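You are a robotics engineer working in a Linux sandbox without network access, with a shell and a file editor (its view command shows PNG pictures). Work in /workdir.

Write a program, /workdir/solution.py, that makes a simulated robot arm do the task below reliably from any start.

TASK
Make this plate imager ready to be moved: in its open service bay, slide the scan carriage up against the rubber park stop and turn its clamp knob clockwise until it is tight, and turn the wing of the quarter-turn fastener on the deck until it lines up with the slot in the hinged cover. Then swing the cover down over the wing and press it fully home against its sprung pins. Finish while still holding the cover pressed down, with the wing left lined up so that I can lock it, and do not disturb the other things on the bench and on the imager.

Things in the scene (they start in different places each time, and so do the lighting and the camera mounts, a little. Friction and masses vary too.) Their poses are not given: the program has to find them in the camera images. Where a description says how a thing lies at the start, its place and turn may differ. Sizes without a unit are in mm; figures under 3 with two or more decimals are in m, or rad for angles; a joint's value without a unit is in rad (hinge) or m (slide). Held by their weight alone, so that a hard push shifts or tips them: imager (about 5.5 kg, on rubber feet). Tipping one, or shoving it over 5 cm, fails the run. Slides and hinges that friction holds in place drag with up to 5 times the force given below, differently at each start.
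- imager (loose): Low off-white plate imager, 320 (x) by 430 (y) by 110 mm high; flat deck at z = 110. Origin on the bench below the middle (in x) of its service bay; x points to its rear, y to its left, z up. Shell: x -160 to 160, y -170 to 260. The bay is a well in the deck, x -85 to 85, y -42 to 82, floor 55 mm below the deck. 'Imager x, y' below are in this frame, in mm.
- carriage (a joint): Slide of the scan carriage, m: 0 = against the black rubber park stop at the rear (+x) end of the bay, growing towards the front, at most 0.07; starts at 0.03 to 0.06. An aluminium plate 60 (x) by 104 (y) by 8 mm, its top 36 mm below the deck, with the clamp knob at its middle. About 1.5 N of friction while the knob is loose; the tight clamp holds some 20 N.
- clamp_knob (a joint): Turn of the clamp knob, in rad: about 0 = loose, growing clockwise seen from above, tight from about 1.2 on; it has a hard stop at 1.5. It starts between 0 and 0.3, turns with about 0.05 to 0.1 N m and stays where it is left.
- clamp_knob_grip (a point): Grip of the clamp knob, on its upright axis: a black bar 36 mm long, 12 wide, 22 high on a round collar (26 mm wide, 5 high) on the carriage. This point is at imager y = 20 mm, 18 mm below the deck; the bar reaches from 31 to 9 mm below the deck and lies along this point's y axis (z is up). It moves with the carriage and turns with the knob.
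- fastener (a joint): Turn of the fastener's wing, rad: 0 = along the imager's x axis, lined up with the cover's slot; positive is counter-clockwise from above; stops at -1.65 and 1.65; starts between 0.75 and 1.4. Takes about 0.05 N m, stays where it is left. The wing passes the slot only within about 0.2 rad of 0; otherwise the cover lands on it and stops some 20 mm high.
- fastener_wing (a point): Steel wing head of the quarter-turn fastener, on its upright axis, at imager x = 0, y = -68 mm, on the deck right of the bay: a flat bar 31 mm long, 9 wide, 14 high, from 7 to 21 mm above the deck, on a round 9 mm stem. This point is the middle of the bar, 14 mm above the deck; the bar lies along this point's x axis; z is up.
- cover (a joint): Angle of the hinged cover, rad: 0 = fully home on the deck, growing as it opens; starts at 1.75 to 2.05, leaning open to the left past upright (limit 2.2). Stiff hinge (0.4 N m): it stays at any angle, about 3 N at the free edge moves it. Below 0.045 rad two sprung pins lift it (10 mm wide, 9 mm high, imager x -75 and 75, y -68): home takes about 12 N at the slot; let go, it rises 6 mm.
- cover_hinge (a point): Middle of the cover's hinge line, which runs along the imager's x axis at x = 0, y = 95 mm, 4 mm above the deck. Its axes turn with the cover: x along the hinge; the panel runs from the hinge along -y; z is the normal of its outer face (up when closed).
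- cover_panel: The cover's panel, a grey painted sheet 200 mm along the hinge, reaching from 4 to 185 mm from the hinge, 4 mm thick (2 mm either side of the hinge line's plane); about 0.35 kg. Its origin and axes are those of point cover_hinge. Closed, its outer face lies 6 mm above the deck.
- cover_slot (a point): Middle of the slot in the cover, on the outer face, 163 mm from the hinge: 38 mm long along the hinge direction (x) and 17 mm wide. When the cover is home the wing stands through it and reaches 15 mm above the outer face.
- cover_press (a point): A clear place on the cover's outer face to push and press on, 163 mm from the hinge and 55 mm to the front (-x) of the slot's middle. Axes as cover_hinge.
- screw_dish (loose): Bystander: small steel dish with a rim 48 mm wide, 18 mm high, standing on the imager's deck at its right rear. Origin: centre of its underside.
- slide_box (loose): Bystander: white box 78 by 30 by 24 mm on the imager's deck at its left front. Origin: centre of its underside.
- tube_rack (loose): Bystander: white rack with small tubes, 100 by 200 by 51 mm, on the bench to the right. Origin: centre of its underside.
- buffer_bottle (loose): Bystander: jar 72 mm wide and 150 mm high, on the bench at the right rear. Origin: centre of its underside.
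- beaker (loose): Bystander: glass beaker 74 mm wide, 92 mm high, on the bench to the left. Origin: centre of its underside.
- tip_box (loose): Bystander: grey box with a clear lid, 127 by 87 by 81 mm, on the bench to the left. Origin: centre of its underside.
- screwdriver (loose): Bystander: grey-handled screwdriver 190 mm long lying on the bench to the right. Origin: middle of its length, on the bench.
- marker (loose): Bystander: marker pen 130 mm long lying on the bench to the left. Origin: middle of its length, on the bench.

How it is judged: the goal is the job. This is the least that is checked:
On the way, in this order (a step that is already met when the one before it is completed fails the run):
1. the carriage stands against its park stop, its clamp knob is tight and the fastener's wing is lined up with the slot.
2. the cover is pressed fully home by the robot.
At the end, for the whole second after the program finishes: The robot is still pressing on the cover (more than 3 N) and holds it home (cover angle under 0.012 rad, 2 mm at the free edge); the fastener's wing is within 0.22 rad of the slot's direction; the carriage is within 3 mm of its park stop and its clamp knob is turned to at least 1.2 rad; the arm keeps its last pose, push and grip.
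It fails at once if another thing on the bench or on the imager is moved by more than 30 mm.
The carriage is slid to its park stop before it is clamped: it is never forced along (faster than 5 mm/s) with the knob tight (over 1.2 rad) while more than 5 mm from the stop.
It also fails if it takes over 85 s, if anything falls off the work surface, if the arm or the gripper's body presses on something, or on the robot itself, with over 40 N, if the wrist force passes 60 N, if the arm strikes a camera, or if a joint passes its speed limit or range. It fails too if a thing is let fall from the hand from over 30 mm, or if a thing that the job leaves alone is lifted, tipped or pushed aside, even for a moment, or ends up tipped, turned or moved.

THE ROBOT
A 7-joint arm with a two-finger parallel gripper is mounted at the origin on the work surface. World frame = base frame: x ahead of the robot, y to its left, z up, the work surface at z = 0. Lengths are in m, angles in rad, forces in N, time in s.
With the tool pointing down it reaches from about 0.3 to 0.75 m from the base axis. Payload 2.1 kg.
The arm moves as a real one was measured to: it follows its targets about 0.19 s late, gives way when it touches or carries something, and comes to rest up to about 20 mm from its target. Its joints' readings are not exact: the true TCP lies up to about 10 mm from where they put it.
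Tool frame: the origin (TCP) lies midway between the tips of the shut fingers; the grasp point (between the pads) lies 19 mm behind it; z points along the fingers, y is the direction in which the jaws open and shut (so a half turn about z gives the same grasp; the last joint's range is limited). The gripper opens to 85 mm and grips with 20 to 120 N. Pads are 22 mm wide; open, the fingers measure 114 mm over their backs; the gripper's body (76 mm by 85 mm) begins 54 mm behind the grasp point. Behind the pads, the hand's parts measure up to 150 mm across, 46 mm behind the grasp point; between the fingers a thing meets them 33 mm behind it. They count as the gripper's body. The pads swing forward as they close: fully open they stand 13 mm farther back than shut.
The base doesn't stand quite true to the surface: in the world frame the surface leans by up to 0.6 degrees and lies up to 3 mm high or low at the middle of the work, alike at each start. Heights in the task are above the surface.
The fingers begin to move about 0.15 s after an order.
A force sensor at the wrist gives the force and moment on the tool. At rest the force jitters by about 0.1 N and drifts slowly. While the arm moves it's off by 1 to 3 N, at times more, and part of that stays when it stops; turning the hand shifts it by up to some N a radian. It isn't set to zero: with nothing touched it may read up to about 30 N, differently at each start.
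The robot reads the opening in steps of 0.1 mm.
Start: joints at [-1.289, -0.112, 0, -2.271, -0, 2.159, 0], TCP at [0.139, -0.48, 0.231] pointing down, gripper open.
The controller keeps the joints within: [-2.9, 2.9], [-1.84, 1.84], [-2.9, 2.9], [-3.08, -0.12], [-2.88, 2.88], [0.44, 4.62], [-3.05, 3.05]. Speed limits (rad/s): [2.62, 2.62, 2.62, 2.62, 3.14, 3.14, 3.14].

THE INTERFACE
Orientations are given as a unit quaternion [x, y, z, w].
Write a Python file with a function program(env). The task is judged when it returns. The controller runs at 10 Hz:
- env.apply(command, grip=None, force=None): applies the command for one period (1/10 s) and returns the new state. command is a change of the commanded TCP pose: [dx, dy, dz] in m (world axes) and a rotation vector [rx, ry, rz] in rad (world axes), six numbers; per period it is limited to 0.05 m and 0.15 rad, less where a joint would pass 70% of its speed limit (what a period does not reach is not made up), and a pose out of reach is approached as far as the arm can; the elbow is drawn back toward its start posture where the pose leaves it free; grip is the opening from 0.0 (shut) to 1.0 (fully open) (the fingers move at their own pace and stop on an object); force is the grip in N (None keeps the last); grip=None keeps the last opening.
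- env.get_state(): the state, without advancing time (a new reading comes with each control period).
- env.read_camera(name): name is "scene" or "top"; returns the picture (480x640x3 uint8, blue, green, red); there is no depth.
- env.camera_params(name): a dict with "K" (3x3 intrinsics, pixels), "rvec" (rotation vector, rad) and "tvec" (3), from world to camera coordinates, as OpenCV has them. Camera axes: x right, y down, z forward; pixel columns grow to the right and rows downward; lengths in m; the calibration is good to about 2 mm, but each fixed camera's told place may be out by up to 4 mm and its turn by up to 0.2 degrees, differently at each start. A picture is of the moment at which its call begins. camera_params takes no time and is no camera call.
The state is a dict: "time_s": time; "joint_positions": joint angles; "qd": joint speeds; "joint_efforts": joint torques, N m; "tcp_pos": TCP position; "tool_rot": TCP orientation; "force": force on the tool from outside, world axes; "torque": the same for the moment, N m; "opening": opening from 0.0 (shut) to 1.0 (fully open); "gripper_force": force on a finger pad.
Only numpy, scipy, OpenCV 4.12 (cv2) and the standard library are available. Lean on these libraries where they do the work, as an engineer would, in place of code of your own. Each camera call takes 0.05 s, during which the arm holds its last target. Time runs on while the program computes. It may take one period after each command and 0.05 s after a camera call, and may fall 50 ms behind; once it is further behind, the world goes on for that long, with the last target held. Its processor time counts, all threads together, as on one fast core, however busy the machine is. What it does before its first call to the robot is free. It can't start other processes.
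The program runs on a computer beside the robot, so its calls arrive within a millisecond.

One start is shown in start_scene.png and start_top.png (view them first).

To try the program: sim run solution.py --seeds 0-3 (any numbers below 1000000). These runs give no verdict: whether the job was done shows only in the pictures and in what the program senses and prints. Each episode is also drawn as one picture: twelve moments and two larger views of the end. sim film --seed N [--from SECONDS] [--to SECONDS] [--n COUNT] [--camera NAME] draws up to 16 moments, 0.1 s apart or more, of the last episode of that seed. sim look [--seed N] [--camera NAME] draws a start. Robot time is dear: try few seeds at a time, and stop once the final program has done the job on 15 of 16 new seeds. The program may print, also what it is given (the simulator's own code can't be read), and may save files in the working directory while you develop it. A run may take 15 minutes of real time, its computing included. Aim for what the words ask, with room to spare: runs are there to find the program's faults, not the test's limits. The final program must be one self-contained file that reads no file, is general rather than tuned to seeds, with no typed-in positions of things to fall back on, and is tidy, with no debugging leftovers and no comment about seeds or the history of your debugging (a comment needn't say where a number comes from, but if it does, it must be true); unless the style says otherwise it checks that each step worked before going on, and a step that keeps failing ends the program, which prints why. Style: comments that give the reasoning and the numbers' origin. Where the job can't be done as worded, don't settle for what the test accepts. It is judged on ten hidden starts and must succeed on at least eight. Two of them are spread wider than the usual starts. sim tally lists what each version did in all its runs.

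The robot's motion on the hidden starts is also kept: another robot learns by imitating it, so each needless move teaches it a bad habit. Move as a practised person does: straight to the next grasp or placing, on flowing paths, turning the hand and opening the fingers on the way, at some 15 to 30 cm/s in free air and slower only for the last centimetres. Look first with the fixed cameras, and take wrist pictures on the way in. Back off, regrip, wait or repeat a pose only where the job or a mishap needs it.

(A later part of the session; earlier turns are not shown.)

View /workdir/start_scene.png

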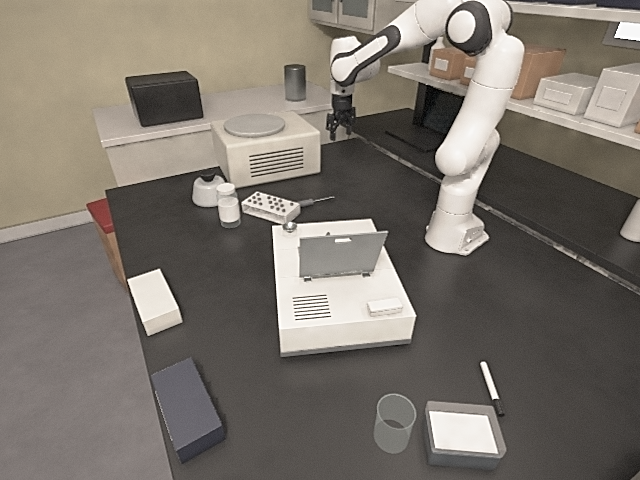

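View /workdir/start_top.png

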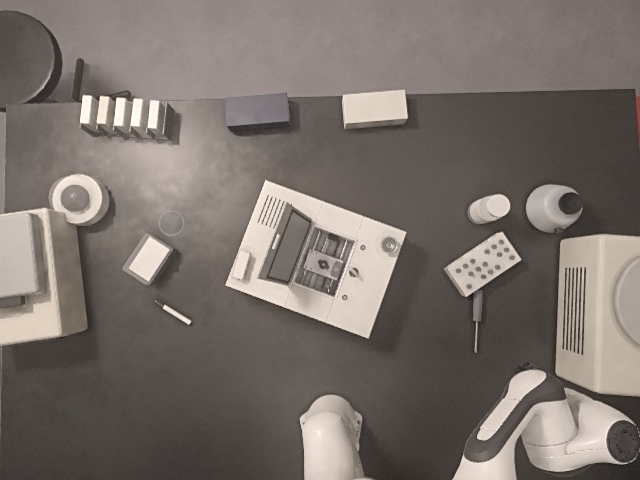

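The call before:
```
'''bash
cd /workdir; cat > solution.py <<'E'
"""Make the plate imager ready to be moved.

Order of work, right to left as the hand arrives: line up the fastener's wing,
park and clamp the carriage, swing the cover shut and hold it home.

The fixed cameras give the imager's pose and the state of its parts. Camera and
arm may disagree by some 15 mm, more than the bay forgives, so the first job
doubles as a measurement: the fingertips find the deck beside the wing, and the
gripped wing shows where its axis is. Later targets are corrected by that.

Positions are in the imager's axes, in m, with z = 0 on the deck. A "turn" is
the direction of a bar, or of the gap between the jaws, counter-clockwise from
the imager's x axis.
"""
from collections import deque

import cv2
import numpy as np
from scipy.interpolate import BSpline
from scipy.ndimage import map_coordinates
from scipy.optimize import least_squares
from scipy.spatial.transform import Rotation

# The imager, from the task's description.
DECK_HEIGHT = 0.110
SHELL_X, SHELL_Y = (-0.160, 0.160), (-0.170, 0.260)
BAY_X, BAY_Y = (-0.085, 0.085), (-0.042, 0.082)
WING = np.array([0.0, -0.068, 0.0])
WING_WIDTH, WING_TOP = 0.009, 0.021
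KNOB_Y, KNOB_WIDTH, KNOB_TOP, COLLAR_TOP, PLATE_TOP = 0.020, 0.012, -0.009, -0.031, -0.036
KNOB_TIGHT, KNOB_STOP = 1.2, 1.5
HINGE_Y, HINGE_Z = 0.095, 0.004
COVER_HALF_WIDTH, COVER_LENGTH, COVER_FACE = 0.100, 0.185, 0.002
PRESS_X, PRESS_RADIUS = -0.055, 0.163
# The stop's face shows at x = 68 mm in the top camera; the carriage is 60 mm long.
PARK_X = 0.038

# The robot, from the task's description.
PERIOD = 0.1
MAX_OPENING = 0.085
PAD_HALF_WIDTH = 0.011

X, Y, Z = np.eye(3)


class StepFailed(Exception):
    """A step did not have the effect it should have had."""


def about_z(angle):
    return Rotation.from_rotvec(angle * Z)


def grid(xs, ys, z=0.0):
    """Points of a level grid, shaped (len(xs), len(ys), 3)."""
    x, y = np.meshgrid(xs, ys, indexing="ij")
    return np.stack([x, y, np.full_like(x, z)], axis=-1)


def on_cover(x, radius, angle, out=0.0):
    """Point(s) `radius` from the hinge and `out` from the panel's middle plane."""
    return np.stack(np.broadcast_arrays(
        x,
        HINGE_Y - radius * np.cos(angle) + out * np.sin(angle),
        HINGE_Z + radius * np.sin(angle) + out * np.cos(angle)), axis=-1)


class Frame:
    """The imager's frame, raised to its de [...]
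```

```text
seed 3: ran (23.51 s, 0.11 s of it while the program computed)
  peaks (forces smoothed over 0.04 s; joint_speed as a share of its limit): {'wrist_N': 29.49, 'joint_speed': 0.39}
  printed:
    key 317761
    seen [0.583 0.023 0.123] 1.08 [0.005 0.02  0.   ] 0.10000000000000009 1.81
    deck 4.7083 [0.         0.         0.00526529]
    grip 5.9083 0.007034894613583138 [ 2.07007304 -0.66447463 -0.26295801]
    wing 7.3083 0.020535785203711233 0.007034894613583138
    offset [ 0.00292352 -0.00368613  0.00526529] [-0. -0. -0.  0.  0.  0.  0. -0. -0. -0. -0. -0. -0.  0.]
    grip 10.3083 0.010325409836065575 [-1.91582117 -0.34289192  2.86145388]
    knob at [ 0.00587171  0.01881893 -0.02861959]
    parked 12.5083 [ 0.04007283  0.01839633 -0.02769011] [-10.11702964   0.07670263  -9.20353764]
    tight 14.5083 1.5319322008834368 0.4909791223976754 [ 0.03868727  0.01976225 -0.02705081]
    home 22.1083 [-0.05291435 -0.0697161   0.00538795] [-7.27920861 -8.72118241 27.84810838]
seed 3 drawn, picture: /workdir/pics/film_12_3.png
1 run
t | want | pose | trim | rtrim | force tw | op gf | tilt
 0.3| -500 -443  120 -1.40|-502.8-444.7 120.5 -1.41|   0   0   0|  -0  -0   0|   0.1   0.0  -0.1  0.01| 85.0   0|  -0   1
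 0.4| -496 -440  120 -1.38|-502.7-444.7 120.5 -1.41|   0  -0  -0|  -1  -0  -0|  -0.1  -0.0  -0.2 -0.00| 79.4   0|  -0   2
 0.5| -488 -433  120 -1.34|-501.3-444.2 120.2 -1.41|  -0  -0   0|  -1  -0  -0|  -1.0  -0.7   0.2 -0.01| 65.9   0|  -0   2
 0.6| -476 -425  119 -1.28|-496.8-442.3 119.0 -1.38|   0   0   0|  -2  -0   2|  -1.1   0.2   0.7 -0.00| 51.5   0|  -1   5
 0.7| -461 -413  119 -1.21|-488.1-437.7 116.7 -1.34|   1   1   0|  -3  -1   3|  -0.6  -0.1  -0.6  0.00| 50.0   0|  -3  10
 0.8| -444 -401  118 -1.12|-475.1-429.9 114.6 -1.28|   1   2   1|  -5  -1   3|  -0.4   0.0  -2.2  0.00| 50.0   0|  -6  15
 0.9| -427 -388  117 -1.04|-458.7-418.7 113.5 -1.20|   0   3   2|  -9  -3   3|   0.5   1.3  -1.0  0.00| 50.0   0| -10  18
 1.0| -410 -376  116 -0.95|-440.6-405.0 113.8 -1.12|  -0   5   4| -13  -5   2|  -0.1   0.5  -1.0  0.00| 50.0   0| -13  18
 1.1| -394 -363  115 -0.87|-422.5-389.9 114.9 -1.04|  -1   6   5| -18  -9   3|   1.1  -0.3  -1.2 -0.00| 50.0   0| -13  16
 1.2| -377 -350  114 -0.79|-405.6-374.8 116.3 -0.96|  -2   6   5| -22 -12   3|   0.1  -0.1  -1.0 -0.01| 50.0   0| -12  12
 1.3| -360 -338  113 -0.70|-389.8-360.3 117.2 -0.87|  -4   6   5| -25 -15   3|   0.2  -0.1   0.1 -0.00| 50.0   0| -10   6
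 1.4| -343 -325  112 -0.62|-374.7-346.4 117.1 -0.79|  -4   5   5| -27 -17   3|   0.3  -0.3  -0.8 -0.02| 50.0   0|  -7   1
 1.5| -326 -312  110 -0.54|-359.7-333.1 116.2 -0.71|  -5   4   4| -27 -19   4|  -1.3  -0.4  -1.5 -0.01| 50.0   0|  -4  -4
 1.6| -309 -300  109 -0.45|-344.4-320.4 114.6 -0.62|  -5   3   3| -26 -20   4|  -1.4  -0.4   1.8 -0.02| 50.0   0|  -2  -7
 1.7| -292 -287  107 -0.37|-328.6-308.1 112.4 -0.54|  -5   2   2| -24 -21   4|   0.6   0.0   1.0 -0.01| 50.0   0|  -1  -9
 1.8| -276 -274  106 -0.29|-312.5-295.8 110.6 -0.45|  -4   1   2| -22 -21   5|  -0.2  -0.5  -0.9 -0.02| 50.0   0|   0 -10
 1.9| -259 -262  104 -0.20|-296.6-283.2 109.8 -0.37|  -3   0   1| -19 -21   5|  -0.5  -1.0  -1.3 -0.02| 50.0   0|   1 -12
 2.0| -242 -249  102 -0.12|-280.6-270.4 109.0 -0.29|  -2  -1   0| -16 -20   5|  -1.1   1.1   0.1 -0.02| 50.0   0|   3 -15
 2.1| -225 -237  100 -0.04|-265.0-257.2 106.9 -0.20|  -1  -2  -0| -12 -20   6|  -2.0   1.0   0.6 -0.03| 50.0   0|   4 -17
 2.2| -208 -224   98  0.05|-249.7-244.1 103.6 -0.12|   1  -3  -1|  -8 -19   6|  -1.0   0.0  -0.4 -0.03| 50.0   0|   4 -18
 2.3| -191 -211   96  0.13|-233.5-231.6 100.5 -0.04|   2  -4  -1|  -4 -18   6|   0.3  -0.2  -0.7 -0.03| 50.0   0|   4 -16
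 2.4| -175 -199   93  0.21|-216.1-219.8  98.0  0.05|   5  -6  -2|   0 -17   6|  -1.6  -0.7   1.9 -0.03| 50.0   0|   4 -12
 2.5| -158 -186   91  0.30|-197.8-208.3  95.7  0.13|   7  -7  -2|   3 -16   6|  -2.0  -0.5  -0.4 -0.03| 50.0   0|   5  -7
 2.6| -141 -174   88  0.38|-179.1-196.7  93.4  0.21|   8  -7  -1|   5 -14   7|  -0.9  -0.1  -1.7 -0.04| 50.0   0|   7  -1
 2.7| -124 -161   84  0.46|-160.2-184.6  90.7  0.29|   9  -8  -2|   5 -13   8|  -0.6  -0.5  -1.2 -0.04| 50.0   0|   8   7
 2.8| -107 -149   81  0.55|-141.8-172.5  87.7  0.38|  10  -8  -2|   4 -11   9|  -0.9  -0.2  -0.6 -0.04| 50.0   0|   8  12
 2.9|  -91 -136   77  0.63|-124.2-160.7  84.3  0.46|  10  -9  -2|   1  -8  10|  -2.0  -0.1  -2.1 -0.05| 50.0   0|   6  13
 3.0|  -74 -124   72  0.71|-107.3-148.9  80.5  0.54|  10  -9  -2|  -2  -7  11|  -2.1  -0.4  -0.2 -0.04| 50.0   0|   3  11
 3.1|  -58 -111   66  0.79| -90.7-136.9  76.3  0.63|  10  -9  -2|  -5  -6  12|  -3.4   1.0  -0.9 -0.05| 50.0   0|  -0   8
 3.2|  -41  -99   60  0.88| -74.5-124.8  71.6  0.71|  10  -8  -1|  -7  -6  13|  -1.9  -1.3  -0.2 -0.05| 50.0   0|  -3   5
 3.3|  -25  -87   52  0.95| -58.4-112.6  66.2  0.79|  10  -8  -1|  -9  -7  14|  -0.8  -1.6   0.1 -0.05| 50.0   0|  -4   2
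 3.4|  -13  -78   43  1.02| -42.6-100.5  59.8  0.87|  10  -8  -1|  -9  -8  14|  -1.4  -0.1  -0.1 -0.05| 50.0   0|  -4  -1
 3.5|   -5  -71   33  1.06| -27.9 -89.2  51.9  0.95|  11  -7  -1|  -9  -9  14|  -1.4   0.4   1.1 -0.05| 50.0   0|  -5  -2
 3.6|   -1  -68   24  1.08| -15.4 -79.5  42.4  1.00|  11  -7  -1|  -8 -10  16|  -1.2   0.1   0.1 -0.06| 50.0   0|  -5  -1
 3.7|    0  -68   18  1.08|  -6.2 -72.3  31.8  1.04|  12  -6  -1|  -8 -11  19|  -0.2   0.3  -0.1 -0.05| 50.0   0|  -5   2
 3.8|    0  -68   15  1.08|  -0.7 -68.3  21.7  1.07|  12  -6  -1|  -9 -13  22|   0.3   0.2  -0.5 -0.01| 50.0   0|  -6   6
 3.9|    0  -68   12  1.08|   1.8 -67.7  14.0  1.08|  12  -6  -0| -10 -14  25|  -0.6  -0.2  -0.2 -0.00| 50.0   0|  -7   9
 4.0|    0  -68    9  1.08|   2.8 -69.0   9.7  1.08|  12  -6   1| -12 -16  26|  -0.6  -1.3  -0.0 -0.01| 50.0   0|  -7   8
 4.1|    0  -68    6  1.08|   3.2 -70.5   8.0  1.08|  11  -6   2| -15 -17  25|  -0.8  -0.7   0.1  0.00| 50.0   0|  -6   6
 4.2|    0  -68    3  1.08|   3.8 -71.3   7.5  1.09|  10  -5   3| -16 -19  24|  -0.2  -0.3   0.1 -0.01| 50.0   0|  -4   2
 4.3|    0  -68    0  1.08|   4.6 -71.4   7.3  1.09|   9  -5   3| -17 -20  23|  -0.4  -0.4   0.2  0.00| 50.0   0|  -2  -1
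 4.4|    0  -68   -3  1.08|   5.4 -71.1   6.4  1.09|   8  -4   3| -16 -20  21|  -0.4   0.0   0.1  0.01| 50.0   0|  -0  -4
 4.5|    0  -68   -6  1.08|   5.8 -70.7   4.3  1.09|   7  -3   2| -15 -20  19|  -0.2   0.1   0.0  0.00| 50.0   0|   1  -6
 4.6|    0  -68   -9  1.08|   5.8 -70.7   2.4  1.09|   5  -2   1| -14 -20  16|  -4.5   1.8   7.0 -0.01| 50.0   3|   2  -8
 4.7|    0  -68  -12  1.08|   5.7 -70.6   2.3  1.09|   4  -2  -0| -12 -20  13|  -4.0   1.0   9.8 -0.04| 50.0   5|   2 -11
 4.8|    0  -68    9  1.08|   5.7 -70.7   2.2  1.09|   3  -1   0|  -9 -19  10|  -3.6   1.1   9.5 -0.03| 50.0   5|   3 -13
 4.9|    0  -68    9  1.08|   5.7 -70.5   2.7  1.09|   1  -0   0|  -6 -19   7|  -0.5   0.4  -0.3 -0.01| 50.0   0|   3 -12
 5.0|    0  -68    9  1.08|   5.7 -70.0   2.7  1.08|  -0   0  -0|  -3 -18   4|  -0.2  -0.2  -0.1 -0.01| 50.0   0|   4  -8
 5.1|    0  -68    9  1.08|   5.3 -69.6   2.7  1.08|  -2   1   2|  -1 -17   4|   0.2  -0.7  -0.0 -0.00| 50.0   0|   4  -5
 5.2|    0  -68    9  1.08|   4.5 -69.1   2.9  1.08|  -3   1   3|   0 -16   4|  -0.4  -0.3  -0.5 -0.01| 50.0   0|   4  -2
 5.3|    0  -68    9  1.08|   3.5 -68.6   3.6  1.07|  -4   2   5|   1 -15   5|   0.1  -0.3  -0.6 -0.00| 50.0   0|   4  -0
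 5.4|    0  -68    9  1.08|   2.7 -68.3   4.9  1.07|  -4   1   6|   1 -14   6|  -0.1  -0.1  -0.2 -0.00| 50.0   0|   5   0
 5.5|    0  -68    9  1.08|   2.3 -68.2   6.6  1.08|  -4   1   7|   1 -13   8|  -0.2  -0.3  -0.7  0.00| 44.1   0|   7  -0
 5.6|    0  -68    9  1.08|   2.4 -68.3   8.3  1.08|  -4   1   8|   1 -11   9|   0.0  -0.2  -0.1  0.00| 29.4   0|   9  -1
 5.7|    0  -68    9  1.08|   2.7 -68.4   9.6  1.08|  -4   1   8|   1  -9  10|  -0.2   0.2   0.3 -0.00| 14.4   0|  11  -2
 5.8|    0  -68    9  1.08|   4.3 -69.2  10.1  1.08|  -4   1   8|   1  -6  10|   2.3  -0.5  -1.0 -0.06|  7.0  72|  17  -2
 5.9|    0  -68    9  1.08|   4.3 -69.2  10.1  1.08|  -4   1   8|   2  -2  11|   2.1  -0.7  -0.3 -0.08|  7.0  72|  16  -3
 6.0|    0  -68    9  1.06|   4.3 -69.2  10.1  1.08|  -3   1   8|   3   2  12|   2.1  -0.6  -0.0 -0.07|  7.0  72|  16  -4
 6.1|    0  -68    9  1.00|   4.3 -69.2  10.1  1.07|  -2   1   8|   4   6  12|   2.3  -0.6   0.6  0.02|  7.0  72|  16  -3
 6.2|    0  -68    9  0.91|   4.3 -69.2  10.1  1.06|  -2   1   7|   5  10  14|   2.6  -0.4  -0.3  0.10|  7.0  72|  16  -1
 6.3|    0  -68    9  0.79|   4.4 -69.3  10.2  1.01|  -1   0   7|   5  14  13|   3.4   0.4  -2.6  0.10|  7.0  72|  16   1
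 6.4|    0  -68    9  0.66|   4.6 -69.4  10.2  0.92|   0   1   7|   4  18  12|   5.6   0.2  -4.2  0.10|  7.0  72|  16  -0
 6.5|    0  -68    9  0.54|   4.9 -69.6  10.2  0.81|   2   1   7|   5  22  10|   3.7  -1.1  -3.4  0.11|  7.0  72|  14  -2
 6.6|    0  -68    9  0.42|   5.1 -69.8  10.2  0.69|   3   0   6|   5  26   5|   3.9  -0.5  -2.3  0.12|  7.0  72|  10  -4
 6.7|    0  -68    9  0.29|   5.4 -70.1  10.3  0.56|   4   0   6|   6  28  -1|   2.2   0.4  -3.3  0.13|  7.0  72|   5  -4
 6.8|    0  -68    9  0.17|   5.6 -70.5  10.3  0.44|   5   0   6|   7  29  -6|   2.1  -0.3  -2.8  0.13|  7.0  72|   1  -4
 6.9|    0  -68    9  0.08|   5.7 -70.8  10.3  0.31|   5   0   6|   8  30 -11|   1.8  -0.6  -2.5  0.13|  7.0  72|  -2  -3
 7.0|    0  -68    9  0.02|   5.8 -71.1  10.3  0.19|   6   0   5|   9  29 -14|   1.6  -0.6  -2.4  0.13|  7.0  72|  -4  -3
 7.1|    0  -68    9  0.00|   5.9 -71.4  10.3  0.11|   6  -0   5|  10  28 -20|   1.1   0.0  -2.2  0.13|  7.0  72|  -5  -3
 7.2|    0  -68    9  0.00|   5.9 -71.5  10.3  0.05|   7  -0   5|  11  27 -27|   0.2   0.2  -1.9  0.13|  7.0  72|  -5  -2
 7.3|    0  -68    9  0.00|   5.9 -71.6  10.3  0.02|   7  -0   5|  11  25 -35|  -0.1  -0.4  -2.0  0.13|  7.0  72|  -5  -1
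 7.4|    6  -72    9  0.00|   5.9 -71.7  10.3  0.00|   1   4   4|  12  24 -40|   0.1  -0.0  -2.1  0.13|  7.0  72|  -5  -0
 7.5|    6  -72    9  0.00|   5.5 -71.6   9.9 -0.01|   1   4   4|  12  23 -41|   0.5   0.3  -0.8  0.02| 12.9   0|  -6   1
 7.6|    6  -72   12  0.00|   5.1 -71.1   9.7 -0.01|   1   4   4|  11  22 -40|   0.1   0.5  -0.2  0.02| 27.7   0|  -8   3
 7.7|    6  -72   22  0.00|   5.4 -71.1  10.2 -0.02|   1   3   4|  11  20 -36|   0.0   0.4  -0.3  0.03| 39.8   0|  -8   3
 7.8|    6  -72   35  0.00|   6.4 -71.2  12.3 -0.02|   1   3   4|  10  18 -32|  -0.5  -0.3  -0.5  0.02| 40.1   0|  -8   3
 7.9|    6  -72   43  0.00|   8.2 -71.5  17.8 -0.02|   1   3   4|   9  16 -28|  -0.4   0.6  -0.4  0.02| 40.1   0| -10   4
 8.0|    6  -71   46  0.01|  10.1 -71.7  26.9 -0.02|   1   3   5|   8  13 -24|   0.3   0.4  -0.0  0.04| 40.1   0|  -8   4
 8.1|    6  -68   47  0.06|  11.0 -71.7  36.2 -0.02|  -0   3   7|   8  11 -21|   0.6   0.0   1.0  0.03| 40.1   0|  -4   3
 8.2|    6  -63   48  0.14|  11.1 -70.6  43.2 -0.00|  -2   3   8|   7  10 -17|  -1.0  -0.2  -0.5  0.02| 40.1   0|   0   3
 8.3|    6  -57   49  0.25|  11.4 -67.1  48.0  0.05|  -3   3   9|   6  10 -14|  -0.3   0.2   0.7  0.02| 40.1   0|   2   5
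 8.4|    6  -50   50  0.37|  12.1 -61.0  51.0  0.13|  -4   3   9|   5  11 -12|  -0.4  -0.8   0.4  0.02| 40.1   0|   3   7
 8.5|    7  -43   50  0.48|  12.9 -53.2  52.4  0.24|  -6   2   8|   3  12 -11|   1.1   0.0   0.6  0.01| 40.1   0|   4  11
 8.6|    7  -36   50  0.60|  12.8 -45.2  52.4  0.35|  -7   1   7|   0  13  -8|   0.4   0.3   0.0  0.02| 40.1   0|   2  13
 8.7|    7  -29   50  0.71|  11.5 -37.9  51.5  0.46|  -9   0   7|  -3  13  -4|   0.5   0.4  -0.7  0.01| 40.1   0|  -1  12
 8.8|    7  -22   50  0.83|   9.6 -31.3  50.5  0.58| -10  -1   6|  -6  13   0|  -0.4  -0.2   0.4  0.00| 40.1   0|  -5  11
 8.9|    7  -15   49  0.94|   7.6 -25.1  49.7  0.70| -11  -2   6|  -9  12   4|   0.2  -0.6  -0.8  0.01| 40.1   0|  -9   9
 9.0|    7   -8   46  1.06|   5.7 -19.1  49.1  0.82| -11  -3   6| -11   9   6|   0.8  -0.6  -0.5 -0.00| 40.1   0| -12   7
 9.1|    8   -2   41  1.17|   3.7 -13.1  48.1  0.94| -11  -4   6| -13   6   8|   1.1  -0.2  -0.6 -0.00| 40.1   0| -16   5
 9.2|    8    5   34  1.28|   1.7  -7.2  46.1  1.05| -10  -5   7| -14   2   9|   0.1   0.3   0.7 -0.01| 40.1   0| -21   4
 9.3|    8   10   23  1.37|  -0.3  -1.3  42.9  1.17|  -9  -5   7| -15  -3  10|  -1.0  -1.4   1.0  0.00| 40.1   0| -24   2
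 9.4|    8   14    8  1.43|  -1.3   4.1  38.0  1.27|  -7  -5   6| -15  -9  11|  -1.1  -0.3   1.1 -0.00| 40.1   0| -20  -1
 9.5|    8   16   -6  1.46|  -1.7   8.5  29.5  1.35|  -4  -5   5| -15 -14  12|   0.6  -1.0   1.2  0.00| 40.1   0| -13  -3
 9.6|    8   16  -16  1.47|  -1.3  11.4  16.8  1.41|  -2  -4   4| -14 -17  17|  -0.7  -0.4   0.8 -0.01| 40.1   0|  -6  -5
 9.7|    8   16  -19  1.47|  -0.6  12.5   2.0  1.44|   0  -4   1| -13 -19  23|  -0.9  -0.4  -0.3 -0.00| 40.1   0|  -3  -5
 9.8|    8   16  -19  1.47|   0.5  13.2 -11.1  1.46|   2  -3  -1| -12 -20  28|   0.1  -0.3  -0.6  0.00| 40.1   0|  -4  -3
 9.9|    8   16  -19  1.47|   1.0  14.1 -20.1  1.47|   2  -3  -2| -11 -20  31|   0.1  -0.3   0.4 -0.00| 40.1   0|  -5  -0
10.0|    8   16  -19  1.47|   1.2  15.1 -24.1  1.48|   2  -3  -1| -11 -22  31|  -0.3  -0.2  -0.3 -0.01| 34.2   0|  -5   1
10.1|    8   16  -19  1.47|   5.3  15.3 -23.6  1.48|   2  -3  -0| -12 -23  29|   7.0  -0.0  -6.6 -0.09| 19.4   4|   7   1
10.2|    8   16  -19  1.47|   8.8  15.2 -23.3  1.48|   5  -3   1| -12 -21  27|  -1.4  -1.1  -0.2 -0.05| 10.3  69|  17   0
10.3|    8   16  -19  1.47|   8.8  15.1 -23.4  1.48|   4  -3   2| -12 -17  25|  -1.9  -0.3   2.9 -0.06| 10.3  69|  17  -1
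10.4|   12   15  -19  1.47|   8.8  15.1 -23.3  1.48|   3  -2   3| -12 -13  22|  -2.3  -0.2   2.3 -0.05| 10.3  69|  17  -2
10.5|   18   15  -19  1.47|   8.9  15.1 -23.2  1.48|   3  -2   5| -11  -9  20|  -0.6   0.1  -2.7 -0.06| 10.3  69|  16  -3
10.6|   24   15  -19  1.47|   9.0  15.1 -23.1  1.48|   3  -2   6| -10  -5  17|  -2.4  -0.0  -3.2 -0.05| 10.3  69|  10  -4
10.7|   30   15  -19  1.47|   9.1  15.0 -23.1  1.48|   4  -2   7|  -9  -2  14|  -5.1   0.4  -2.9 -0.06| 10.3  69|  -1  -5
10.8|   36   15  -19  1.47|   9.4  15.0 -23.0  1.48|   6  -2   8|  -8  -2  11|  -8.1   1.0  -3.5 -0.04| 10.3  69| -16  -6
10.9|   41   15  -19  1.47|  12.4  14.9 -23.0  1.48|  10  -2   9|  -7  -6   8|  -8.4   0.5  -3.9 -0.05| 10.3  69| -23  -6
11.0|   41   15  -19  1.47|  18.8  14.9 -22.9  1.48|  11  -2  10|  -5 -12   5|  -7.3   0.6  -4.2  0.01| 10.3  69| -23  -6
11.1|   41   15  -19  1.47|  25.6  14.8 -22.9  1.48|  13  -1  11|  -4 -18   2|  -7.5   0.6  -3.5  0.05| 10.3  69| -19  -5
11.2|   41   15  -19  1.47|  30.0  14.8 -22.9  1.48|  15  -1  12|  -2 -23  -1|  -7.0   0.7  -3.4  0.06| 10.3  69| -15  -4
11.3|   41   15  -19  1.47|  32.0  14.8 -22.8  1.48|  16  -1  13|  -1 -26  -3|  -7.5   0.5  -4.8  0.07| 10.3  69| -13  -3
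11.4|   41   15  -19  1.47|  32.9  14.8 -22.8  1.47|  18  -1  14|  -1 -30  -4|  -7.6   0.5  -5.2  0.07| 10.3  69| -12  -2
11.5|   41   15  -19  1.47|  33.7  14.8 -22.8  1.47|  20  -1  15|  -0 -33  -5|  -7.8   0.5  -5.9  0.08| 10.3  68| -11  -1
11.6|   41   15  -19  1.47|  34.6  14.8 -22.7  1.47|  21  -1  16|  -0 -35  -6|  -7.7   0.4  -6.3  0.07| 10.3  68| -10  -1
11.7|   41   15  -19  1.47|  35.6  14.8 -22.7  1.47|  23  -1  17|   0 -38  -6|  -7.8   0.5  -6.5  0.08| 10.3  68|  -9  -1
11.8|   41   15  -19  1.47|  36.7  14.8 -22.7  1.47|  24  -0  18|   0 -40  -6|  -8.1   0.3  -7.5  0.08| 10.3  68|  -8  -1
11.9|   41   15  -19  1.47|  37.9  14.8 -22.6  1.47|  26  -0  19|   0 -42  -6|  -7.4  -0.1  -7.5  0.07| 10.3  68|  -7  -0
12.0|   41   15  -19  1.47|  39.2  14.7 -22.6  1.47|  27  -0  20|   1 -44  -6|  -7.5  -0.0  -8.2  0.08| 10.3  68|  -5  -1
12.1|   41   15  -19  1.47|  40.5  14.8 -22.6  1.47|  29  -0  21|   1 -45  -5|  -7.7   0.0  -8.1  0.07| 10.3  68|  -4  -1
12.2|   41   15  -19  1.47|  42.0  14.7 -22.5  1.47|  31  -0  22|   1 -46  -4|  -7.9   0.0  -8.2  0.07| 10.3  68|  -3  -1
12.3|   41   15  -19  1.47|  42.9  14.7 -22.5  1.47|  32  -0  23|   1 -47  -4|  -8.8   0.1  -8.6  0.07| 10.3  68|  -3  -1
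12.4|   41   15  -19  1.47|  43.0  14.7 -22.5  1.47|  33  -0  24|   1 -48  -3|  -9.3  -0.2  -8.8  0.08| 10.3  68|  -6  -1
12.5|   41   15  -19  1.47|  43.0  14.7 -22.4  1.47|  35  -0  25|   1 -49  -2| -10.1   0.1  -9.2  0.08| 10.3  68|  -9  -1
12.6|   41   15  -19  1.45|  43.0  14.7 -22.4  1.47|  33  -0  26|   1 -51  -1| -10.4   0.1  -9.5  0.08| 10.3  68| -10  -1
12.7|   41   15  -19  1.40|  43.0  14.7 -22.4  1.46|  32  -0  27|   2 -54   1| -10.3   0.4  -9.2  0.09| 10.3  68| -11   1
12.8|   41   15  -19  1.31|  43.0  14.7 -22.5  1.45|  31  -0  28|   1 -57   3| -11.1   0.7  -7.1  0.11| 10.3  69| -11   4
12.9|   41   15  -19  1.19|  43.0  14.7 -22.5  1.39|  29   0  29|   0 -59   4| -11.8   1.1  -6.6  0.12| 10.3  69| -11   6
13.0|   41   15  -19  1.07|  42.9  14.7 -22.4  1.31|  27   0  29|  -1 -62   5| -12.9   1.0  -6.7  0.12| 10.3  69| -11   5
13.1|   41   15  -19  0.95|  42.8  14.8 -22.3  1.20|  25   1  30|  -2 -65   6| -14.1   0.5  -7.5  0.12| 10.3  69| -11   3
13.2|   41   15  -19  0.83|  42.6  14.8 -22.3  1.09|  23   1  31|  -3 -67   3| -12.5   1.0  -9.3  0.10| 10.3  68| -12   1
13.3|   41   15  -19  0.71|  42.3  14.9 -22.2  0.97|  21   1  32|  -3 -70  -1| -10.6  -0.2 -10.5  0.10| 10.3  68| -12  -1
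13.4|   41   15  -19  0.59|  42.1  15.1 -22.2  0.85|  20   1  33|  -3 -73  -6|  -8.4  -0.2 -11.6  0.09| 10.3  68| -12  -3
13.5|   41   15  -19  0.47|  42.0  15.2 -22.1  0.72|  19   1  34|  -2 -76 -10|  -7.3   1.1 -13.1  0.09| 10.3  68| -10  -4
13.6|   41   15  -19  0.35|  41.9  15.3 -22.1  0.60|  19   1  35|  -1 -79 -13|  -7.9   0.3 -14.5  0.09| 10.3  68|  -7  -4
13.7|   41   15  -19  0.23|  41.8  15.5 -22.0  0.48|  18   1  36|  -0 -81 -15|  -7.5   0.8 -13.9  0.09| 10.3  68|  -3  -5
13.8|   41   15  -19  0.14|  41.7  15.7 -22.0  0.36|  18   2  36|   1 -81 -16|  -7.4   0.2 -13.7  0.12| 10.3  68|  -0  -5
13.9|   41   15  -19  0.09|  41.7  15.8 -21.9  0.25|  17   2  37|   2 -81 -17|  -5.7   0.8 -15.1  0.12| 10.3  68|   2  -6
14.0|   41   15  -19  0.07|  41.7  15.9 -21.9  0.17|  17   2  38|   4 -81 -21|  -6.3   1.1 -14.9  0.13| 10.3  68|   3  -6
14.1|   41   15  -19  0.06|  41.7  16.0 -21.9  0.12|  16   2  39|   5 -80 -28|  -6.3   1.6 -15.7  0.14| 10.3  68|   4  -6
14.2|   41   15  -19  0.05|  41.6  16.1 -21.8  0.09|  15   3  40|   7 -79 -35|  -5.3   0.9 -16.3  0.14| 10.3  68|   4  -5
14.3|   41   15  -19  0.04|  41.6  16.1 -21.8  0.06|  15   3  40|   8 -78 -39|  -4.2   1.4 -17.2  0.15| 10.3  68|   4  -5
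14.4|   41   15  -19  0.03|  41.6  16.1 -21.8  0.05|  14   4  41|   9 -77 -40|  -3.9   1.2 -17.6  0.31| 10.3  68|   5  -5
14.5|   41   15  -19  0.02|  41.6  16.1 -21.8  0.04|  14   4  42|  10 -76 -39|  -3.9   1.7 -18.2  0.49| 10.3  68|   5  -5
14.6|   42   16  -19  0.04|  41.6  16.1 -21.8  0.03|  13   3  43|  12 -75   0|  -3.9   1.0 -18.4  0.61| 10.3  68|   5  -5
14.7|   42   16  -19  0.04|  42.8  16.3 -20.7  0.03|  13   3  43|  13 -74   1|  -1.1   0.9  -2.6  0.02| 16.2   0|   8  -5
14.8|   42   16  -14  0.04|  51.2  17.2  -5.9  0.04|  13   3  44|  14 -72   2|   0.8   0.5   0.7  0.02| 29.5   0|  37  -3
14.9|   41   16   -7  0.05|  57.7  18.2  11.9  0.04|  11   3  41|  15 -62   3|  -0.2   0.2   1.0  0.01| 30.0   0|  65   1
15.0|   40   17    7  0.08|  59.6  18.9  24.6  0.04|   7   2  33|  14 -46   4|  -0.4   0.1   1.1  0.01| 30.0   0|  77   5
15.1|   38   19   24  0.14|  56.5  19.9  31.3  0.05|   2   1  23|  13 -27   5|   0.7   1.1   1.6  0.01| 30.0   0|  70  10
15.2|   36   21   40  0.22|  51.1  21.0  35.3  0.09|  -2   0  14|  11  -9   5|  -0.8   1.1   0.6  0.01| 30.0   0|  54  14
15.3|   33   23   55  0.30|  44.8  22.1  39.6  0.15|  -5  -0   7|   7   4   3|  -0.7   0.5   0.2  0.01| 30.0   0|  34  14
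15.4|   30   25   69  0.39|  38.8  23.6  45.4  0.22|  -6  -1   3|   4  13   1|   0.7   1.8  -0.3  0.02| 24.1   0|  17  14
15.5|   27   28   83  0.49|  33.5  25.3  53.4  0.30|  -7  -2   1|   0  17   1|   0.9   0.6  -0.1  0.01|  9.3   0|   5  12
15.6|   24   30   96  0.58|  29.1  27.2  63.8  0.39|  -7  -3   2|  -3  18   2|   0.4   0.6  -0.7  0.01|  0.0   0|  -4  10
15.7|   21   33  109  0.67|  25.5  29.3  76.3  0.48|  -7  -3   3|  -5  17   3|   1.1   0.2   0.3  0.00|  0.0   0|  -8   9
15.8|   18   35  121  0.77|  22.4  31.5  90.4  0.57|  -6  -3   5|  -8  15   4|   0.0   0.7  -0.9  0.00|  0.0   0|  -9   7
15.9|   15   38  133  0.87|  19.6  33.8 105.2  0.67|  -6  -4   6|  -9  13   5|  -0.2   0.4  -0.3 -0.00|  0.0   0|  -8   6
16.0|   12   41  145  0.97|  16.8  36.2 119.7  0.77|  -5  -4   7| -11  11   6|  -0.7  -0.4   0.3 -0.00|  0.0   0|  -7   5
16.1|    8   45  157  1.06|  13.7  38.8 133.6  0.87|  -5  -4   8| -12   9   7|  -0.9   0.7  -1.7 -0.00|  0.0   0|  -5   4
16.2|    4   50  169  1.16|  10.5  41.9 146.6  0.96|  -4  -4   7| -13   8   8|   0.7  -0.5   1.1 -0.00|  0.0   0|  -3   4
16.3|    0   55  180  1.25|   7.1  45.8 158.7  1.06|  -4  -5   7| -14   7   8|  -0.1  -0.4   1.5 -0.01|  0.0   0|  -2   4
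16.4|   -5   62  192  1.34|   3.4  50.5 170.1  1.16|  -4  -5   7| -15   7   8|  -2.2  -0.4   0.5 -0.01|  0.0   0|  -2   3
16.5|  -10   71  203  1.43|  -0.7  56.0 181.1  1.25|  -4  -5   6| -16   6   9|  -1.7  -0.5   0.9  0.00|  0.0   0|  -3   3
16.6|  -16   83  212  1.51|  -5.2  62.7 191.8  1.34|  -3  -5   6| -17   5   9|  -0.5  -0.5   1.8 -0.00|  0.0   0|  -3   4
16.7|  -23   97  218  1.55| -10.3  71.2 202.0  1.42|  -3  -5   6| -18   4  10|  -0.2  -2.0   2.2 -0.01|  0.0   0|  -3   4
16.8|  -29  112  221  1.57| -15.7  82.8 211.2  1.49|  -3  -5   6| -19   4  12|  -0.5  -0.1  -0.6 -0.00|  0.0   0|  -3   3
16.9|  -36  130  221  1.57| -20.8  97.2 218.9  1.53|  -3  -5   6| -19   3  17|  -0.8   0.9   0.7 -0.00|  0.0   0|  -2   2
17.0|  -44  150  219  1.57| -25.5 114.1 224.1  1.56|  -4  -5   6| -20   2  22|   0.3  -0.3   1.7 -0.01|  0.0   0|  -1   1
17.1|  -49  163  212  1.57| -31.3 132.5 225.1  1.59|  -5  -6   6| -20   2  25|   0.9   0.0   2.3 -0.01|  0.0   0|  -1   0
17.2|  -51  169  204  1.57| -39.8 149.9 221.8  1.60|  -6  -6   5| -20   2  20|   0.6   0.0   1.1  0.00|  0.0   0|  -9  -3
17.3|  -52  171  191  1.57| -49.2 162.4 215.0  1.61|  -7  -6   4| -20  -0  12|  -0.3   0.3  -0.2  0.00|  0.0   0| -22  -7
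17.4|  -52  168  177  1.57| -54.3 168.5 205.3  1.61|  -7  -6   3| -18  -6   2|  -0.4  -0.0   0.5  0.01|  0.0   0| -27  -9
17.5|  -52  162  169  1.57| -55.8 169.1 192.4  1.60|  -6  -6   3| -16 -13  -7|  -0.2   0.2  -0.4 -0.00|  0.0   0| -24  -8
17.6|  -52  152  166  1.57| -56.7 165.9 178.8  1.59|  -5  -6   2| -14 -19 -14|  -1.0   1.2   0.5 -0.01|  0.0   0| -20  -7
17.7|  -52  136  167  1.57| -57.0 159.4 168.5  1.58|  -4  -5   2| -12 -24 -19|   1.1   0.8   0.6 -0.00|  0.0   0| -17  -6
17.8|  -52  115  168  1.57| -55.9 149.3 163.1  1.56|  -3  -4   2| -11 -28 -21|  -0.5   1.4   0.4 -0.00|  0.0   0| -15  -5
17.9|  -52   93  168  1.57| -55.4 139.5 164.5  1.55|  -2  -4   3| -10 -32 -19|  -2.9   7.1  -0.8 -0.06| -0.0   3| -11  -3
18.0|  -52   71  166  1.57| -55.4 125.9 166.6  1.55|  -1  -4   3|  -9 -35 -14|  -2.7   6.4   1.4 -0.06| -0.0   3|  -7  -2
18.1|  -52   50  160  1.57| -55.6 105.7 168.0  1.55|   0  -7   4|  -9 -36  -8|  -4.5   6.2   0.6 -0.06| -0.0   3|  -5  -0
18.2|  -52   30  151  1.57| -55.8  81.3 166.6  1.55|   1 -10   4|  -9 -38  -3|  -2.3   5.7   2.2 -0.07| -0.0   3|  -4   2
18.3|  -52   11  140  1.57| -56.2  55.7 161.3  1.56|   2 -13   3|  -9 -39   2|  -1.5   8.2   0.6 -0.06| -0.0   3|  -2   4
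18.4|  -52   -6  127  1.57| -56.5  31.8 152.1  1.56|   3 -14   3| -10 -39   5|  -2.4   7.7  -0.4 -0.04|  0.0   3|   4   5
18.5|  -52  -22  112  1.57| -56.6  11.2 140.3  1.56|   4 -14   3| -11 -38   8|   0.1   6.9   0.7 -0.04|  0.0   3|   8   6
18.6|  -52  -36   95  1.57| -56.8  -6.1 126.9  1.57|   5 -14   3| -13 -36   9|  -0.8   7.6   0.2 -0.04|  0.0   3|   8   5
18.7|  -52  -48   77  1.57| -56.6 -21.2 112.3  1.57|   6 -14   3| -14 -34  10|  -2.7   7.4  -0.2 -0.03|  0.0   3|   7   4
18.8|  -52  -58   57  1.57| -55.9 -34.8  96.8  1.57|   7 -15   3| -15 -33  10|  -3.3   6.4   1.6 -0.04| -0.0   2|   5   2
18.9|  -52  -64   40  1.57| -54.8 -46.8  80.0  1.57|   8 -15   2| -16 -31   9|  -1.5   6.3   3.0 -0.03| -0.0   2|   5   0
19.0|  -52  -67   29  1.57| -53.5 -57.0  62.4  1.57|   9 -16   2| -16 -30   9|  -2.6   5.1   3.6 -0.04| -0.0   2|   4  -2
19.1|  -52  -69   23  1.57| -52.0 -64.7  46.0  1.57|   9 -16   0| -15 -29   8|  -2.3   4.4   3.1 -0.03| -0.0   2|   3  -5
19.2|  -52  -69   23  1.57| -50.8 -70.0  33.1  1.57|   9 -15  -7| -14 -28   8|  -0.8   3.7   3.3 -0.03| -0.0   2|   1  -7
19.3|  -52  -69   23  1.57| -50.1 -72.9  24.1  1.57|   9 -15 -15| -13 -28   7|  -1.4   3.1   3.2 -0.03| -0.0   2|  -1  -8
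19.4|  -52  -69   23  1.57| -49.7 -74.1  17.7  1.57|   9 -14 -22| -11 -28   7|  -3.3   3.6   7.3 -0.03| -0.0   4|  -2  -8
19.5|  -52  -69   23  1.57| -49.7 -74.2  14.6  1.57|   8 -12 -28|  -8 -29   7|  -4.1   3.1  10.5 -0.03| -0.0   5|  -2  -8
19.6|  -52  -69   23  1.57| -49.7 -74.2  13.5  1.57|   7 -11 -34|  -7 -29   7|  -4.7   3.1  12.6 -0.02| -0.0   6|   0  -7
19.7|  -52  -69   23  1.57| -49.8 -74.1  12.1  1.57|   7 -10 -38|  -5 -29   7|  -4.8   2.5  14.3 -0.01| -0.0   7|   5  -7
19.8|  -52  -69   23  1.57| -49.8 -74.1  11.0  1.57|   6  -8 -42|  -3 -28   7|  -7.3   2.4  20.7  0.01| -0.0  10|   9  -6
19.9|  -52  -69   23  1.57| -49.8 -74.1  11.0  1.57|   6  -7 -44|  -2 -26   7|  -7.8   2.4  22.4  0.00| -0.0  11|   9  -5
20.0|  -52  -69   23  1.57| -49.8 -74.1  10.9  1.57|   5  -6 -46|  -0 -24   7|  -8.0   2.0  23.6  0.02| -0.0  12|   9  -5
20.1|  -52  -69   23  1.57| -49.8 -74.1  10.9  1.57|   5  -4 -47|   1 -21   7|  -8.4   1.4  24.5  0.01| -0.0  12|   9  -4
20.2|  -52  -69   23  1.57| -49.8 -74.0  10.8  1.57|   4  -3 -49|   2 -19   7|  -8.5   0.9  25.4  0.01| -0.0  12|   9  -4
20.3|  -52  -69   23  1.57| -49.8 -74.0  10.8  1.57|   3  -2 -49|   3 -17   8|  -8.7   0.4  26.2  0.02| -0.0  13|   9  -3
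20.4|  -52  -69   23  1.57| -49.9 -73.9  10.8  1.57|   3  -0 -50|   4 -14   8|  -8.8  -0.0  26.7  0.02| -0.0  13|   9  -3
20.5|  -52  -69   23  1.57| -49.9 -73.9  10.8  1.57|   2   1 -50|   5 -12   8|  -9.0  -0.6  27.4  0.02| -0.0  13|   9  -3
20.6|  -52  -69   23  1.57| -49.9 -73.9  10.7  1.57|   2   2 -50|   5 -10   8|  -8.9  -1.0  27.7  0.03| -0.0  13|   9  -2
20.7|  -52  -69   23  1.57| -49.9 -73.8  10.8  1.57|   1   4 -51|   6  -7   8|  -8.9  -1.8  27.5  0.02| -0.0  13|  10  -2
20.8|  -52  -69   23  1.57| -49.9 -73.8  10.7  1.57|   1   5 -51|   6  -5   8|  -8.7  -2.2  27.5  0.04| -0.0  13|  10  -2
20.9|  -52  -69   23  1.57| -49.9 -73.8  10.7  1.57|   0   6 -51|   7  -2   9|  -8.7  -2.8  27.5  0.03| -0.0  14|  10  -1
21.0|  -52  -69   23  1.57| -49.9 -73.8  10.7  1.57|  -0   7 -51|   7  -0   9|  -8.6  -3.3  27.6  0.03| -0.0  14|  10  -1
21.1|  -52  -69   23  1.57| -49.9 -73.7  10.7  1.57|  -1   9 -51|   7   2   9|  -8.6  -3.9  27.7  0.03| -0.0  14|  10  -1
21.2|  -52  -69   23  1.57| -49.9 -73.7  10.7  1.57|  -1  10 -51|   7   5   9|  -8.3  -4.5  27.6  0.03| -0.0  14|  10  -1
21.3|  -52  -69   23  1.57| -49.9 -73.6  10.7  1.57|  -2  11 -51|   8   7  10|  -8.3  -5.0  27.8  0.02| -0.0  14|  10  -1
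21.4|  -52  -69   23  1.57| -49.9 -73.6  10.7  1.57|  -3  12 -51|   8  10  10|  -8.3  -5.6  27.7  0.04| -0.0  14|  10  -0
21.5|  -52  -69   23  1.57| -49.9 -73.6  10.7  1.57|  -3  14 -51|   8  12  10|  -8.1  -5.9  27.8  0.03| -0.0  14|  10  -1
21.6|  -52  -69   23  1.57| -50.0 -73.6  10.7  1.57|  -4  15 -52|   8  14  10|  -8.2  -6.5  27.7  0.02| -0.0  14|   9  -2
21.7|  -52  -69   23  1.57| -50.0 -73.5  10.7  1.57|  -4  16 -52|   9  17  10|  -7.9  -6.8  27.8  0.01| -0.0  14|   9  -3
21.8|  -52  -69   23  1.57| -50.0 -73.5  10.7  1.58|  -5  17 -52|   9  19   9|  -7.8  -7.3  28.0 -0.01| -0.0  14|   9  -3
21.9|  -52  -69   23  1.57| -50.0 -73.5  10.7  1.58|  -5  18 -52|  10  21   8|  -7.6  -7.6  27.7 -0.01| -0.0  14|   9  -4
22.0|  -52  -69   23  1.57| -50.0 -73.4  10.7  1.58|  -6  20 -52|  11  23   7|  -7.5  -8.1  27.9 -0.01| -0.0  14|   9  -4
22.1|  -52  -69   23  1.57| -50.0 -73.4  10.7  1.58|  -6  21 -52|  12  26   5|  -7.3  -8.7  27.8 -0.01| -0.0  14|   9  -4
```

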